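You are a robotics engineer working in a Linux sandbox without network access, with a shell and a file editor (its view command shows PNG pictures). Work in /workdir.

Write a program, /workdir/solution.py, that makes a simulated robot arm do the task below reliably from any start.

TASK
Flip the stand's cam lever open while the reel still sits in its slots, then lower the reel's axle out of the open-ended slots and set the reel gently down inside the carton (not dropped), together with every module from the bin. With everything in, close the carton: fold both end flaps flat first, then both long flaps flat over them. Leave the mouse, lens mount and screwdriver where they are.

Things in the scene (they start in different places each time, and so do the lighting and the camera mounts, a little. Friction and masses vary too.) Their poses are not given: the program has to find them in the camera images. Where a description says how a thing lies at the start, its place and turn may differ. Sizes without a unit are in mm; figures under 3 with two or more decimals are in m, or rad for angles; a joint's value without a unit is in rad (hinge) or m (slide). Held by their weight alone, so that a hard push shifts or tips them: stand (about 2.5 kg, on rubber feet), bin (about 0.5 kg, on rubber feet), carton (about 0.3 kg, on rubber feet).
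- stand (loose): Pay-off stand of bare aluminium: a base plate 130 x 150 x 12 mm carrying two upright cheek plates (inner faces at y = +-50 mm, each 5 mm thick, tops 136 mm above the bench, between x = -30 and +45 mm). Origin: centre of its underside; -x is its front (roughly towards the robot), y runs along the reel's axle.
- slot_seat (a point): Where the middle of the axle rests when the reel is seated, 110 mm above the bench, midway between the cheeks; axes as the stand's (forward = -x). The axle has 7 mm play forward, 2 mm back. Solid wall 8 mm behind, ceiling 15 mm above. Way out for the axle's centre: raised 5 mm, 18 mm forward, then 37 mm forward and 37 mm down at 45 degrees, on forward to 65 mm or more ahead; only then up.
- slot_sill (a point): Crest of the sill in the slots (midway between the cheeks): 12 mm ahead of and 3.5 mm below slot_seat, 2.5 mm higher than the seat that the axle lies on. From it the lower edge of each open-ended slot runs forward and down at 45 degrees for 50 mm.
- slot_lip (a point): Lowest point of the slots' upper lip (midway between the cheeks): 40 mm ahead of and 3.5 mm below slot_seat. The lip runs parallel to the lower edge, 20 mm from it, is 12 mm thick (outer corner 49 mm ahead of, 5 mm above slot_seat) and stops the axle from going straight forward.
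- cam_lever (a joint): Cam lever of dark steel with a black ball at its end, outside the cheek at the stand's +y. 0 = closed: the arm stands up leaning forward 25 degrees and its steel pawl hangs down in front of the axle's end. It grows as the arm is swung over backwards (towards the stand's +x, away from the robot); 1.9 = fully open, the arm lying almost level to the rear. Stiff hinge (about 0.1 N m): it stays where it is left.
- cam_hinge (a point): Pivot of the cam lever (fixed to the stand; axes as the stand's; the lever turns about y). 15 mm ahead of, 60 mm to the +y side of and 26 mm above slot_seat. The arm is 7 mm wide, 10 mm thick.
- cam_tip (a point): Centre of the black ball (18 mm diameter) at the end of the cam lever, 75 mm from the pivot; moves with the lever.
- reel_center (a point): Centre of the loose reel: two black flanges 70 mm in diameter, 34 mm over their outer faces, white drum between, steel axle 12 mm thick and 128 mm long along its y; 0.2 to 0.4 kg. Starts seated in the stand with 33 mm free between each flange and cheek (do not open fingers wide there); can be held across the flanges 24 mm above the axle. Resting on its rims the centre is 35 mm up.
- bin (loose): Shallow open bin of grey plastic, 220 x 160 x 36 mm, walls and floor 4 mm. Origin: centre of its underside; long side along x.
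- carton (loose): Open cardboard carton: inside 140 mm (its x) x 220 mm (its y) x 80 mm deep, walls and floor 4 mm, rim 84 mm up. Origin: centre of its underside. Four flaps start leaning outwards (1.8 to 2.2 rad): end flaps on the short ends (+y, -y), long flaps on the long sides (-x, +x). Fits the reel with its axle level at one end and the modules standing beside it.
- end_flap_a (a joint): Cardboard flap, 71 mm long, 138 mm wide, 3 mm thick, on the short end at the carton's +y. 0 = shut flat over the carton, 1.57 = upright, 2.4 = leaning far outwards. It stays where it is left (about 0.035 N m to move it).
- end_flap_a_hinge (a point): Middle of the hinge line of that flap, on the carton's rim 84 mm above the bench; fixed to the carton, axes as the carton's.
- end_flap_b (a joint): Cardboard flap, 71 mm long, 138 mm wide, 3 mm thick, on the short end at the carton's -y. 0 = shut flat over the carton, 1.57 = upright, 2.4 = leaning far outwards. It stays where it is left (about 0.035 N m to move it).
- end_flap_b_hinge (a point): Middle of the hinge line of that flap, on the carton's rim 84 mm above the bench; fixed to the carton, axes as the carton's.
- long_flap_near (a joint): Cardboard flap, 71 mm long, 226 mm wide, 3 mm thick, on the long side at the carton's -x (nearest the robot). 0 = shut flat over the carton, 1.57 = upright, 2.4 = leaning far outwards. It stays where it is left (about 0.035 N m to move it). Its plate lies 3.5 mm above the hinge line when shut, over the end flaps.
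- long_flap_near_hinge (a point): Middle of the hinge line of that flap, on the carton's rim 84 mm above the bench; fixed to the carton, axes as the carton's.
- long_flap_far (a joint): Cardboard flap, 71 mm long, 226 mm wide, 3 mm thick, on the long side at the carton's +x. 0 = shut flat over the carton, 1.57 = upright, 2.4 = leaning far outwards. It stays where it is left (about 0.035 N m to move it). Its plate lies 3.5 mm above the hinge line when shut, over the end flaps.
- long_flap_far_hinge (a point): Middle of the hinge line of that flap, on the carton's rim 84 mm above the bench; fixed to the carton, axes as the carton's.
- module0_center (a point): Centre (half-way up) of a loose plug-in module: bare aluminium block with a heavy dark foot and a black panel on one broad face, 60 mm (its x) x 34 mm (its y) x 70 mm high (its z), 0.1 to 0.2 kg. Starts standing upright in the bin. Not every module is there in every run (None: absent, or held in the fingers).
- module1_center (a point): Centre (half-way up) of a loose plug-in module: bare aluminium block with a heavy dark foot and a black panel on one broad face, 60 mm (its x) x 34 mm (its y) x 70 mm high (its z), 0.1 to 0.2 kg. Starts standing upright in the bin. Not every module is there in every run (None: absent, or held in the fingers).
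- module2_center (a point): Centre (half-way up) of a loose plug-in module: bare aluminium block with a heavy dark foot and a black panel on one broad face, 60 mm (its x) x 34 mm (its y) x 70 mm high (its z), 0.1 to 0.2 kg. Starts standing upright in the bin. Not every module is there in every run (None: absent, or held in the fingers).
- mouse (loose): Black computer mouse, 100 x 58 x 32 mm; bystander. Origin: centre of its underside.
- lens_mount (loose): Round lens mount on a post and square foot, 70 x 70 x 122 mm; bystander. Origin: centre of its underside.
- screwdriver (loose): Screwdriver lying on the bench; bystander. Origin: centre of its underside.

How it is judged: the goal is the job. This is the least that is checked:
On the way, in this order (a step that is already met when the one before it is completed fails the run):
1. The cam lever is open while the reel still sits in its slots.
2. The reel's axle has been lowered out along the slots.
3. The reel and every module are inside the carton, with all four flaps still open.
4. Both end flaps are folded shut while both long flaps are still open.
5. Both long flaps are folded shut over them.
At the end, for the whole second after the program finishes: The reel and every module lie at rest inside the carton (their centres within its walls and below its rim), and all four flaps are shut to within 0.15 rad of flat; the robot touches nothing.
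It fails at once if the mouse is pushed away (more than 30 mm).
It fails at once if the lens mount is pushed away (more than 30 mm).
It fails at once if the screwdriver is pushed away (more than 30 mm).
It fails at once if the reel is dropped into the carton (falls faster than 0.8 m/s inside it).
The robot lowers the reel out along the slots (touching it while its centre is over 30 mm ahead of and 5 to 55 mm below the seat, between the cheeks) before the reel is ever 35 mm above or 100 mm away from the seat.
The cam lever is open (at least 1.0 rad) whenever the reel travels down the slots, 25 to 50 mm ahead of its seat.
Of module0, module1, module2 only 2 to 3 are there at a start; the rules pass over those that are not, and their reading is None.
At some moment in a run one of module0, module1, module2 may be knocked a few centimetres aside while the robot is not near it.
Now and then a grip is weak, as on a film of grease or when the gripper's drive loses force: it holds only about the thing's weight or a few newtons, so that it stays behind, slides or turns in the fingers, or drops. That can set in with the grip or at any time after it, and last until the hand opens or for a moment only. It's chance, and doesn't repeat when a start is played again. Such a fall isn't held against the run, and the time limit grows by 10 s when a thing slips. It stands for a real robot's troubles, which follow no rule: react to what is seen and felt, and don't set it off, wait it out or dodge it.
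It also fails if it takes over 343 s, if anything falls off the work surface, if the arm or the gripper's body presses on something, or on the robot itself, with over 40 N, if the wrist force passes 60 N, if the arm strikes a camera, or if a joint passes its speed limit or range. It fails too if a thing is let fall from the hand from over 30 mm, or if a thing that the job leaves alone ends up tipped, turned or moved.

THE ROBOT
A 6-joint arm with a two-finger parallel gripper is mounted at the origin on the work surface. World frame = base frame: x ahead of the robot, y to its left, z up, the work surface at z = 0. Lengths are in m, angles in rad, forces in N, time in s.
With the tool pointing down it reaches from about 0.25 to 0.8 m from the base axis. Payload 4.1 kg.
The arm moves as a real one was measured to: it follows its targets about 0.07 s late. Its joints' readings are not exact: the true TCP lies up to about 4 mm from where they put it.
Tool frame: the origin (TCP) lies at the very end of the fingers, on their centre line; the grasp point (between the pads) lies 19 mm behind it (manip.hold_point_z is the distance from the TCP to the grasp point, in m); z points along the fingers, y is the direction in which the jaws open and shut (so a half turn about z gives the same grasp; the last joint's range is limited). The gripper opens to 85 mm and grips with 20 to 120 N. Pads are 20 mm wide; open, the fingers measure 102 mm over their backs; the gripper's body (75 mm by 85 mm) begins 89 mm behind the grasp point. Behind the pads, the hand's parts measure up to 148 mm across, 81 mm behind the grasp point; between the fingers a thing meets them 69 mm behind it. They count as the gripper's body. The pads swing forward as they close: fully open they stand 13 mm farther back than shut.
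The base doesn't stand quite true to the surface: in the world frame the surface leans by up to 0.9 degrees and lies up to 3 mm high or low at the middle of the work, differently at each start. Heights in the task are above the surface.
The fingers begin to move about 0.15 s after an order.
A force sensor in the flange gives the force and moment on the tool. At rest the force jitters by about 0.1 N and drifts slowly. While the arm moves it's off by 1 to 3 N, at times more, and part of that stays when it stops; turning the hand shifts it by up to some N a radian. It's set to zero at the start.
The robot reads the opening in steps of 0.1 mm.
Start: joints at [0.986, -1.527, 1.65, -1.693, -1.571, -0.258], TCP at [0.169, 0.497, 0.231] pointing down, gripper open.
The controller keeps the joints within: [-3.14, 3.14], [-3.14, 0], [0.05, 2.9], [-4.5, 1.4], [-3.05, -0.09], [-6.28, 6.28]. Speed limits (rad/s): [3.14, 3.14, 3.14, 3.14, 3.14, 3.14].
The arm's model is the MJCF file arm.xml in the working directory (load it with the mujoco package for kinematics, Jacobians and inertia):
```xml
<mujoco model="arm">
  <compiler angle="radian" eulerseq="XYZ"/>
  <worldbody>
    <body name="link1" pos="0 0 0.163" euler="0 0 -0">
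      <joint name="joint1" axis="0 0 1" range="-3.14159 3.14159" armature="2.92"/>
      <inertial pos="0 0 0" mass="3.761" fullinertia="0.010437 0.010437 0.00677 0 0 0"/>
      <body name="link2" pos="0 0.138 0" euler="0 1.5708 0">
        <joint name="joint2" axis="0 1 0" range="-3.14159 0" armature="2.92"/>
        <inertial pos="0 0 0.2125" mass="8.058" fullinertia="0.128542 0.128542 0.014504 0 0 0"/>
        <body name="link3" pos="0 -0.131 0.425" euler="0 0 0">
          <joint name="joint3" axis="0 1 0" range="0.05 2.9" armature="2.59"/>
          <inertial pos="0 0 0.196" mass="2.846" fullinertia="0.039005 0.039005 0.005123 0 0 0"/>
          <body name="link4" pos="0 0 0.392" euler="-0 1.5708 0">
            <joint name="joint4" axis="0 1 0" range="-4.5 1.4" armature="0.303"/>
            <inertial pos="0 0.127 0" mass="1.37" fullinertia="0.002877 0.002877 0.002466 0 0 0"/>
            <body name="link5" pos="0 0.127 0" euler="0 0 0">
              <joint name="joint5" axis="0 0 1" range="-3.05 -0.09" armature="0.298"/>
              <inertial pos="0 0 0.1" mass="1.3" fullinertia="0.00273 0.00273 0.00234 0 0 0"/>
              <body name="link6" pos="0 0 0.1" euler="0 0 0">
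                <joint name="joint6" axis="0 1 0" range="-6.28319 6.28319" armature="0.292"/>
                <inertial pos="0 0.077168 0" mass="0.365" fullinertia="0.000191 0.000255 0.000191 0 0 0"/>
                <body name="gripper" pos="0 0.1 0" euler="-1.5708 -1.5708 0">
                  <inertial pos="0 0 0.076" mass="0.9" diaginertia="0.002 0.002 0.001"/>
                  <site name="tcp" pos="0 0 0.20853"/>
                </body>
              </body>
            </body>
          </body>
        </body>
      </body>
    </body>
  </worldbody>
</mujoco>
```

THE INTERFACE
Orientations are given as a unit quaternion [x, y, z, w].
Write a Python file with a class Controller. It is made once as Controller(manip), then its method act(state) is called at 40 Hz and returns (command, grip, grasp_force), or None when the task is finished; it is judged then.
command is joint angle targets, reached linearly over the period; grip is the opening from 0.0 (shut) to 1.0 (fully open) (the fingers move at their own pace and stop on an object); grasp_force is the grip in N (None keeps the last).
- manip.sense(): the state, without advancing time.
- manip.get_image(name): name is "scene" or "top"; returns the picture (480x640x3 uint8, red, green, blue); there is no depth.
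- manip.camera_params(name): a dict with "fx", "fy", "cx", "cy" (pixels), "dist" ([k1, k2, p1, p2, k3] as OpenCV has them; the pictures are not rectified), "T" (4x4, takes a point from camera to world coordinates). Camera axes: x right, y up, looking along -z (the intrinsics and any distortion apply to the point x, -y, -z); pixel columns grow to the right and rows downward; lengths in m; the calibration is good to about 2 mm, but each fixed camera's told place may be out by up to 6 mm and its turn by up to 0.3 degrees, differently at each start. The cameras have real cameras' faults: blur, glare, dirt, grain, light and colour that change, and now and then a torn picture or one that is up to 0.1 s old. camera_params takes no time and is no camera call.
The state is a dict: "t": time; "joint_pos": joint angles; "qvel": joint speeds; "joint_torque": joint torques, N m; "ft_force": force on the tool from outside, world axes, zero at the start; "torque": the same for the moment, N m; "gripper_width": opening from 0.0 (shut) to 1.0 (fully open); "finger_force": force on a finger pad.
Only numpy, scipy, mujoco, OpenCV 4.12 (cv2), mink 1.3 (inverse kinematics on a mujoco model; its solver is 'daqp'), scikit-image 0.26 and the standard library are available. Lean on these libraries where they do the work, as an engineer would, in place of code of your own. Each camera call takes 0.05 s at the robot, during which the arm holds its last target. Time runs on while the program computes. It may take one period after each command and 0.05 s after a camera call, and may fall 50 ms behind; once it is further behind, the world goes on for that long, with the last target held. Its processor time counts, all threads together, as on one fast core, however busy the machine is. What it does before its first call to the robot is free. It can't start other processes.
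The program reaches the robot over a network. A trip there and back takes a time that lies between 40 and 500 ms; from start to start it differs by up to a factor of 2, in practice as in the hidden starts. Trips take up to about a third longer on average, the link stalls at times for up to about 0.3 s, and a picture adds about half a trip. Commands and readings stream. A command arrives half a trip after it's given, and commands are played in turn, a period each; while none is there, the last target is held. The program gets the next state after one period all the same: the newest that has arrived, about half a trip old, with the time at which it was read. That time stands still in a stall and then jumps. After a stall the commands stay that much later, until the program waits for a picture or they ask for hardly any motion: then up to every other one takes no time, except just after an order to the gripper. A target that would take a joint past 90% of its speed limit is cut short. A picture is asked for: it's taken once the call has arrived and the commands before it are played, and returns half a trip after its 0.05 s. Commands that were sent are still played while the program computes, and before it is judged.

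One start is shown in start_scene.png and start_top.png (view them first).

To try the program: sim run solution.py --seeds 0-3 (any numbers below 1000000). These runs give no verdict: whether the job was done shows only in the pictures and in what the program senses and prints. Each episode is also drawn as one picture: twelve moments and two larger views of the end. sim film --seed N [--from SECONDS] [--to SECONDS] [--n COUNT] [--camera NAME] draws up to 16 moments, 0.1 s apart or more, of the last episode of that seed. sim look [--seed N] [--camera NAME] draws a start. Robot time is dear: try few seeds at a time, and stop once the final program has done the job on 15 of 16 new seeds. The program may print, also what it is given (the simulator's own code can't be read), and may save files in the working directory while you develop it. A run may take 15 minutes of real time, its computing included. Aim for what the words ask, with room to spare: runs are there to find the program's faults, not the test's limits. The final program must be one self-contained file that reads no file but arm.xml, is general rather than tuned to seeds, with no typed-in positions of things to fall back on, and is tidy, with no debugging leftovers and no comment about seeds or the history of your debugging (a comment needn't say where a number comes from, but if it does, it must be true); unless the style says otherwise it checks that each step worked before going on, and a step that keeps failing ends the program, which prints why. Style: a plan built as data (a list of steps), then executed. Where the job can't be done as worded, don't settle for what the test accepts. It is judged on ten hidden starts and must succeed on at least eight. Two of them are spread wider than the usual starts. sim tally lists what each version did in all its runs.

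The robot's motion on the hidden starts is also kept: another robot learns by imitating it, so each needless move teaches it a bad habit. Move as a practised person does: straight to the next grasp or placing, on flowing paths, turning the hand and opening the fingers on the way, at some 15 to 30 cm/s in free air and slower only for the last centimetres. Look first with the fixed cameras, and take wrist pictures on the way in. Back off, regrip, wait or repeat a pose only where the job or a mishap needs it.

```bash
cd /workdir; ls -la; cat arm.xml | head -5; sim --help; nproc; python -V
```

View /workdir/start_scene.png

View /workdir/start_top.png

```text
total 888
drwxr-xr-x  3 agent agent   4096 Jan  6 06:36 .
drwxr-xr-x 23 root  root    4096 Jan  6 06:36 ..
-rw-r--r--  1 agent agent   1909 Jan  1  1970 arm.xml
drwxr-xr-x  2 agent agent   4096 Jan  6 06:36 pics
-rw-r--r--  1 agent agent 604791 Jan  1  1970 start_scene.png
-rw-r--r--  1 agent agent 282916 Jan  1  1970 start_top.png
<mujoco model="arm">
  <compiler angle="radian" eulerseq="XYZ"/>
  <worldbody>
    <body name="link1" pos="0 0 0.163" euler="0 0 -0">
      <joint name="joint1" axis="0 0 1" range="-3.14159 3.14159" armature="2.92"/>
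usage: sim [-h] {run,look,film,tally} ...

positional arguments:
  {run,look,film,tally}

options:
  -h, --help            show this help message and exit
4
Python 3.13.15
```

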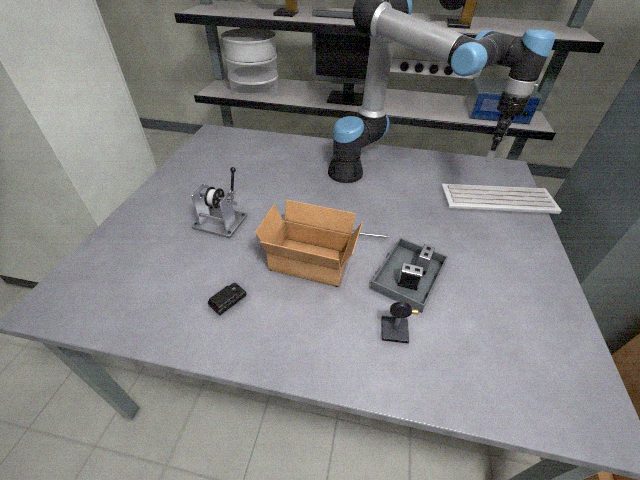

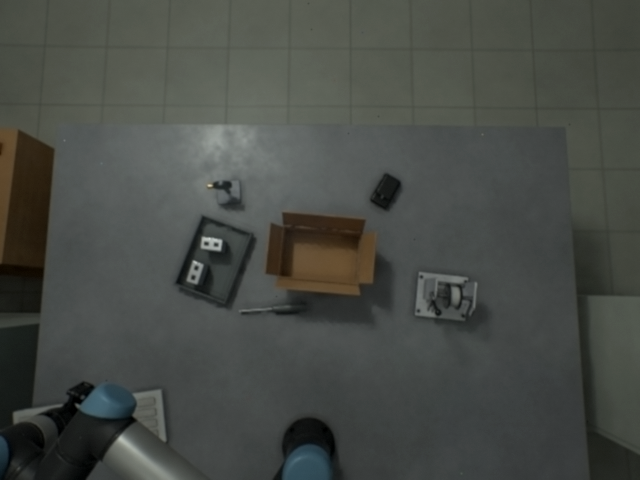

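```bash
cd /workdir; for c in run look film tally; do sim $c --help; done; ls pics; sim tally; pip list 2>/dev/null; which gcc
```

```text
usage: sim run [-h] [--seeds SEEDS] [--film] program

positional arguments:
  program

options:
  -h, --help     show this help message and exit
  --seeds SEEDS
  --film
usage: sim look [-h] [--seed SEED] [--camera CAMERA]

options:
  -h, --help       show this help message and exit
  --seed SEED
  --camera CAMERA
usage: sim film [-h] [--seed SEED] [--from START] [--to STOP] [--n N]
                [--camera CAMERA]

options:
  -h, --help       show this help message and exit
  --seed SEED
  --from START
  --to STOP
  --n N
  --camera CAMERA
usage: sim tally [-h] [program]

positional arguments:
  program

options:
  -h, --help  show this help message and exit
no runs yet
which: no gcc in (/usr/local/sbin:/usr/local/bin:/usr/sbin:/usr/bin:/sbin:/bin)
```

```bash
cd /workdir; time sim look --seed 1; sim look --seed 1 --camera top; sim look --seed 1 --camera foo; ls -la pics; python -c "import mujoco,cv2,scipy,mink,skimage;print(mujoco.__version__,cv2.__version__,scipy.__version__)"; python -c "import matplotlib"; python -c "import PIL"
```

```text
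picture: /workdir/pics/look_1.png
picture: /workdir/pics/look_2.png
total 628
drwxr-xr-x 2 agent agent   4096 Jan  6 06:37 .
drwxr-xr-x 3 agent agent   4096 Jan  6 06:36 ..
-rw-r--r-- 1 agent agent 339604 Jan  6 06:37 look_1.png
-rw-r--r-- 1 agent agent 292834 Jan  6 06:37 look_2.png
3.10.0 4.12.0 1.16.1

real	0m9.524s
user	0m0.043s
sys	0m0.012s
refused: cameras: scene, top
Traceback (most recent call last):
  File "<string>", line 1, in <module>
    import matplotlib
ModuleNotFoundError: No module named 'matplotlib'
```

View /workdir/pics/look_1.png

View /workdir/pics/look_2.png

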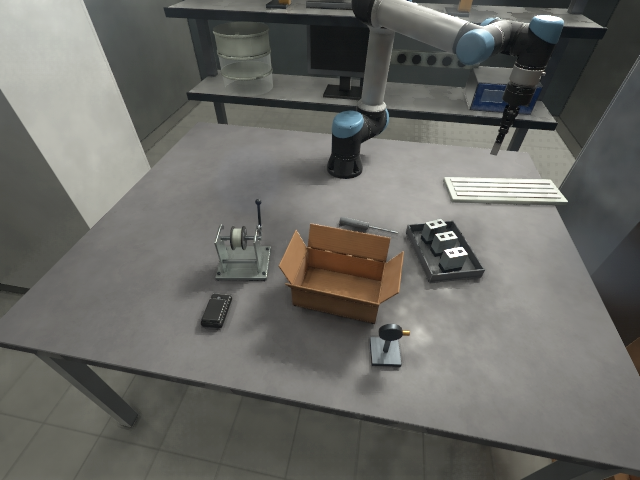

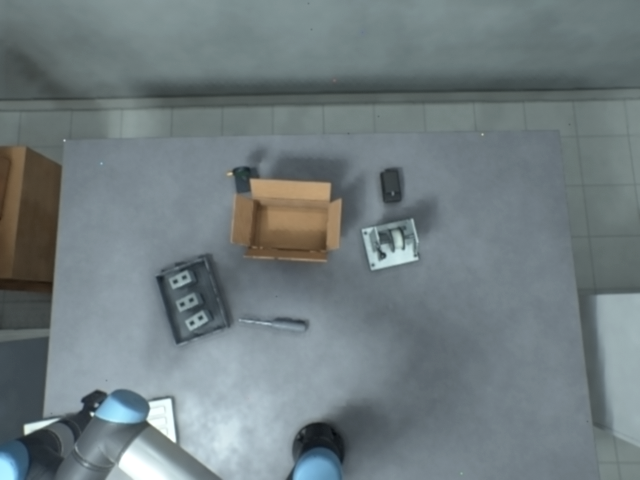

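```bash
cd /workdir; mkdir -p data; cat > grab.py <<'E'
import numpy as np, pickle, time, os, glob
class Controller:
    def __init__(s, m):
        s.m=m; s.n=0
    def act(s, st):
        m=s.m
        d={'cam':{c:m.camera_params(c) for c in('scene','top')},'img':{'scene':[],'top':[]},'st':st}
        ts=[m.sense()['t']]
        for i in range(4):
            for c in('scene','top'):
                d['img'][c].append(m.get_image(c)); ts.append(m.sense()['t'])
        print(np.round(ts,3)); print(d['cam'], st, m.hold_point_z, [a for a in dir(m) if a[0]!='_'])
        k=len(glob.glob('data/g*.pkl'))
        pickle.dump(d,open('data/g_%d.pkl'%time.time_ns(),'wb'))
        return None
E
time sim run grab.py --seeds 0-1; ls data pics
```

```text
seed 0: ran (3.38 s, 0.07 s of it while the program computed)
  peaks (forces smoothed over 0.04 s; joint_speed as a share of its limit): {'wrist_N': 0.02, 'joint_speed': 0.0}
  printed:
    [0.    0.258 0.508 0.758 1.008 1.275 1.525 1.767 2.017]
    {'scene': {'fx': 336.7111111111111, 'fy': 336.7111111111111, 'cx': 319.5, 'cy': 239.5, 'dist': array([ 0.003 , -0.0001,  0.    ,  0.    ,  0.    ]), 'T': array([[-0.23091049, -0.69360184,  0.68234656,  1.22202943],
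           [ 0.97285622, -0.1755461 ,  0.15077911,  0.1354965 ],
           [ 0.01520262,  0.69864158,  0.7153103 ,  0.81554729],
           [ 0.        ,  0.        ,  0.        ,  1.        ]])}, 'top': {'fx': 426.4266666666666, 'fy': 426.4266666666666, 'cx': 319.5, 'cy': 239.5, 'dist': array([-0.05,  0.06,  0.  ,  0.  ,  0.  ]), 'T': array([[-0.00732478,  0.99005447, -0.14049372,  0.42709373],
           [-0.99995248, -0.00815574, -0.0053397 , -0.029346  ],
           [-0.00643242,  0.14044794,  0.99006717,  1.27256742],
           [ 0.        ,  0.        ,  0.        ,  1.        ]])}} {'t': 0.0, 'joint_pos': array([ 0.985884, -1.527108,  1.649628, -1.6932  , -1.5708  , -0.258132]), 'qvel': array([ 0.00051384, -0.00023242, -0.00098204, -0.00016357, -0.00068597,
           -0.00029322]), 'joint_torque': array([ 2.41811236e-02, -2.50536160e+01, -2.29034217e+01, -2.54309629e+00,
           -1.69378613e-02,  2.08930577e-02]), 'ft_force': array([0., 0., 0.]), 'torque': array([-5.15648641e-05, -7.25534112e-04,  4.38883130e-04]), 'finger_force': 0.0, 'gripper_width': 0.9997189695550351} 0.0188 ['IKError', 'camera_params', 'get_image', 'hold_point_z', 'sense']
seed 1: ran (3.51 s)
  peaks (forces smoothed over 0.04 s; joint_speed as a share of its limit): {'wrist_N': 0.02, 'joint_speed': 0.0}
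  printed:
    [0.    0.192 0.475 0.75  1.017 1.308 1.592 1.858 2.133]
    {'scene': {'fx': 336.7111111111111, 'fy': 336.7111111111111, 'cx': 319.5, 'cy': 239.5, 'dist': array([ 0.003 , -0.0001,  0.    ,  0.    ,  0.    ]), 'T': array([[-0.18618977, -0.67777242,  0.71130719,  1.23415352],
           [ 0.98247388, -0.13496125,  0.12857113,  0.12151821],
           [ 0.00885694,  0.72277936,  0.6910221 ,  0.76510625],
           [ 0.        ,  0.        ,  0.        ,  1.        ]])}, 'top': {'fx': 426.4266666666666, 'fy': 426.4266666666666, 'cx': 319.5, 'cy': 239.5, 'dist': array([-0.05,  0.06,  0.  ,  0.  ,  0.  ]), 'T': array([[-2.00119462e-02,  9.90327385e-01, -1.37299646e-01,
             4.25311467e-01],
           [-9.99796221e-01, -2.01866877e-02,  1.19727510e-04,
            -7.08606831e-03],
           [-2.65305564e-03,  1.37274063e-01,  9.90529552e-01,
             1.29291300e+00],
           [ 0.00000000e+00,  0.00000000e+00,  0.00000000e+00,
             1.00000000e+00]])}} {'t': 0.0, 'joint_pos': array([ 0.985908, -1.527096,  1.649604, -1.693212, -1.5708  , -0.258096]), 'qvel': array([-0.00019481,  0.00043555, -0.00142911,  0.00028342,  0.00071814,
            0.00019435]), 'joint_torque': array([ -0.32557931, -24.5340558 , -22.93804679,  -2.55989839,
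             0.0323223 ,   0.04871835]), 'ft_force': array([0., 0., 0.]), 'torque': array([0.00840935, 0.00560591, 0.00316874]), 'finger_force': 0.0, 'gripper_width': 0.9997189695550351} 0.0188 ['IKError', 'camera_params', 'get_image', 'hold_point_z', 'sense']
2 run
data:
g_1799217485136319206.pkl
g_1799217490462963421.pkl

pics:
look_1.png
look_2.png

real	0m34.350s
user	0m0.051s
sys	0m0.008s
```

```bash
cd /workdir; time sim run grab.py --seeds 2-23 | grep -A2 '^seed' | grep -v peaks; i=0; for f in $(ls data/g_*.pkl | sort); do mv $f data/s$i.pkl; i=$((i+1)); done; ls data
```

```text
seed 2: ran (3.13 s, 0.07 s of it while the program computed)
  printed:
--
seed 3: ran (3.6 s, 0.12 s of it while the program computed)
  printed:
--
seed 4: ran (3.77 s, 0.15 s of it while the program computed)
  printed:
--
seed 5: ran (4.33 s, 0.07 s of it while the program computed)
  printed:
--
seed 6: ran (3.41 s, 0.08 s of it while the program computed)
  printed:
--
seed 7: ran (3.48 s, 0.12 s of it while the program computed)
  printed:
--
seed 8: ran (4.47 s, 0.1 s of it while the program computed)
  printed:
--
seed 9: ran (3.16 s)
  printed:
--
seed 10: ran (3.83 s)
  printed:
--
seed 11: ran (3.26 s)
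  printed:
--
seed 12: ran (3.07 s)
  printed:
--
seed 13: ran (3.54 s)
  printed:
--
seed 14: ran (3.58 s)
  printed:
--
seed 15: ran (3.28 s)
  printed:
--
seed 16: ran (3.33 s)
  printed:
--
seed 17: ran (3.39 s, 0.07 s of it while the program computed)
  printed:
--
seed 18: ran (3.16 s)
  printed:
--
seed 19: ran (3.9 s)
  printed:
--
seed 20: ran (3.93 s)
  printed:
--
seed 21: ran (3.07 s)
  printed:
--
seed 22: ran (4.16 s)
  printed:
--
seed 23: ran (4.13 s)
  printed:
s0.pkl
s1.pkl
s10.pkl
s11.pkl
s12.pkl
s13.pkl
s14.pkl
s15.pkl
s16.pkl
s17.pkl
s18.pkl
s19.pkl
s2.pkl
s20.pkl
s21.pkl
s22.pkl
s23.pkl
s3.pkl
s4.pkl
s5.pkl
s6.pkl
s7.pkl
s8.pkl
s9.pkl

real	2m7.382s
user	0m0.045s
sys	0m0.031s
```

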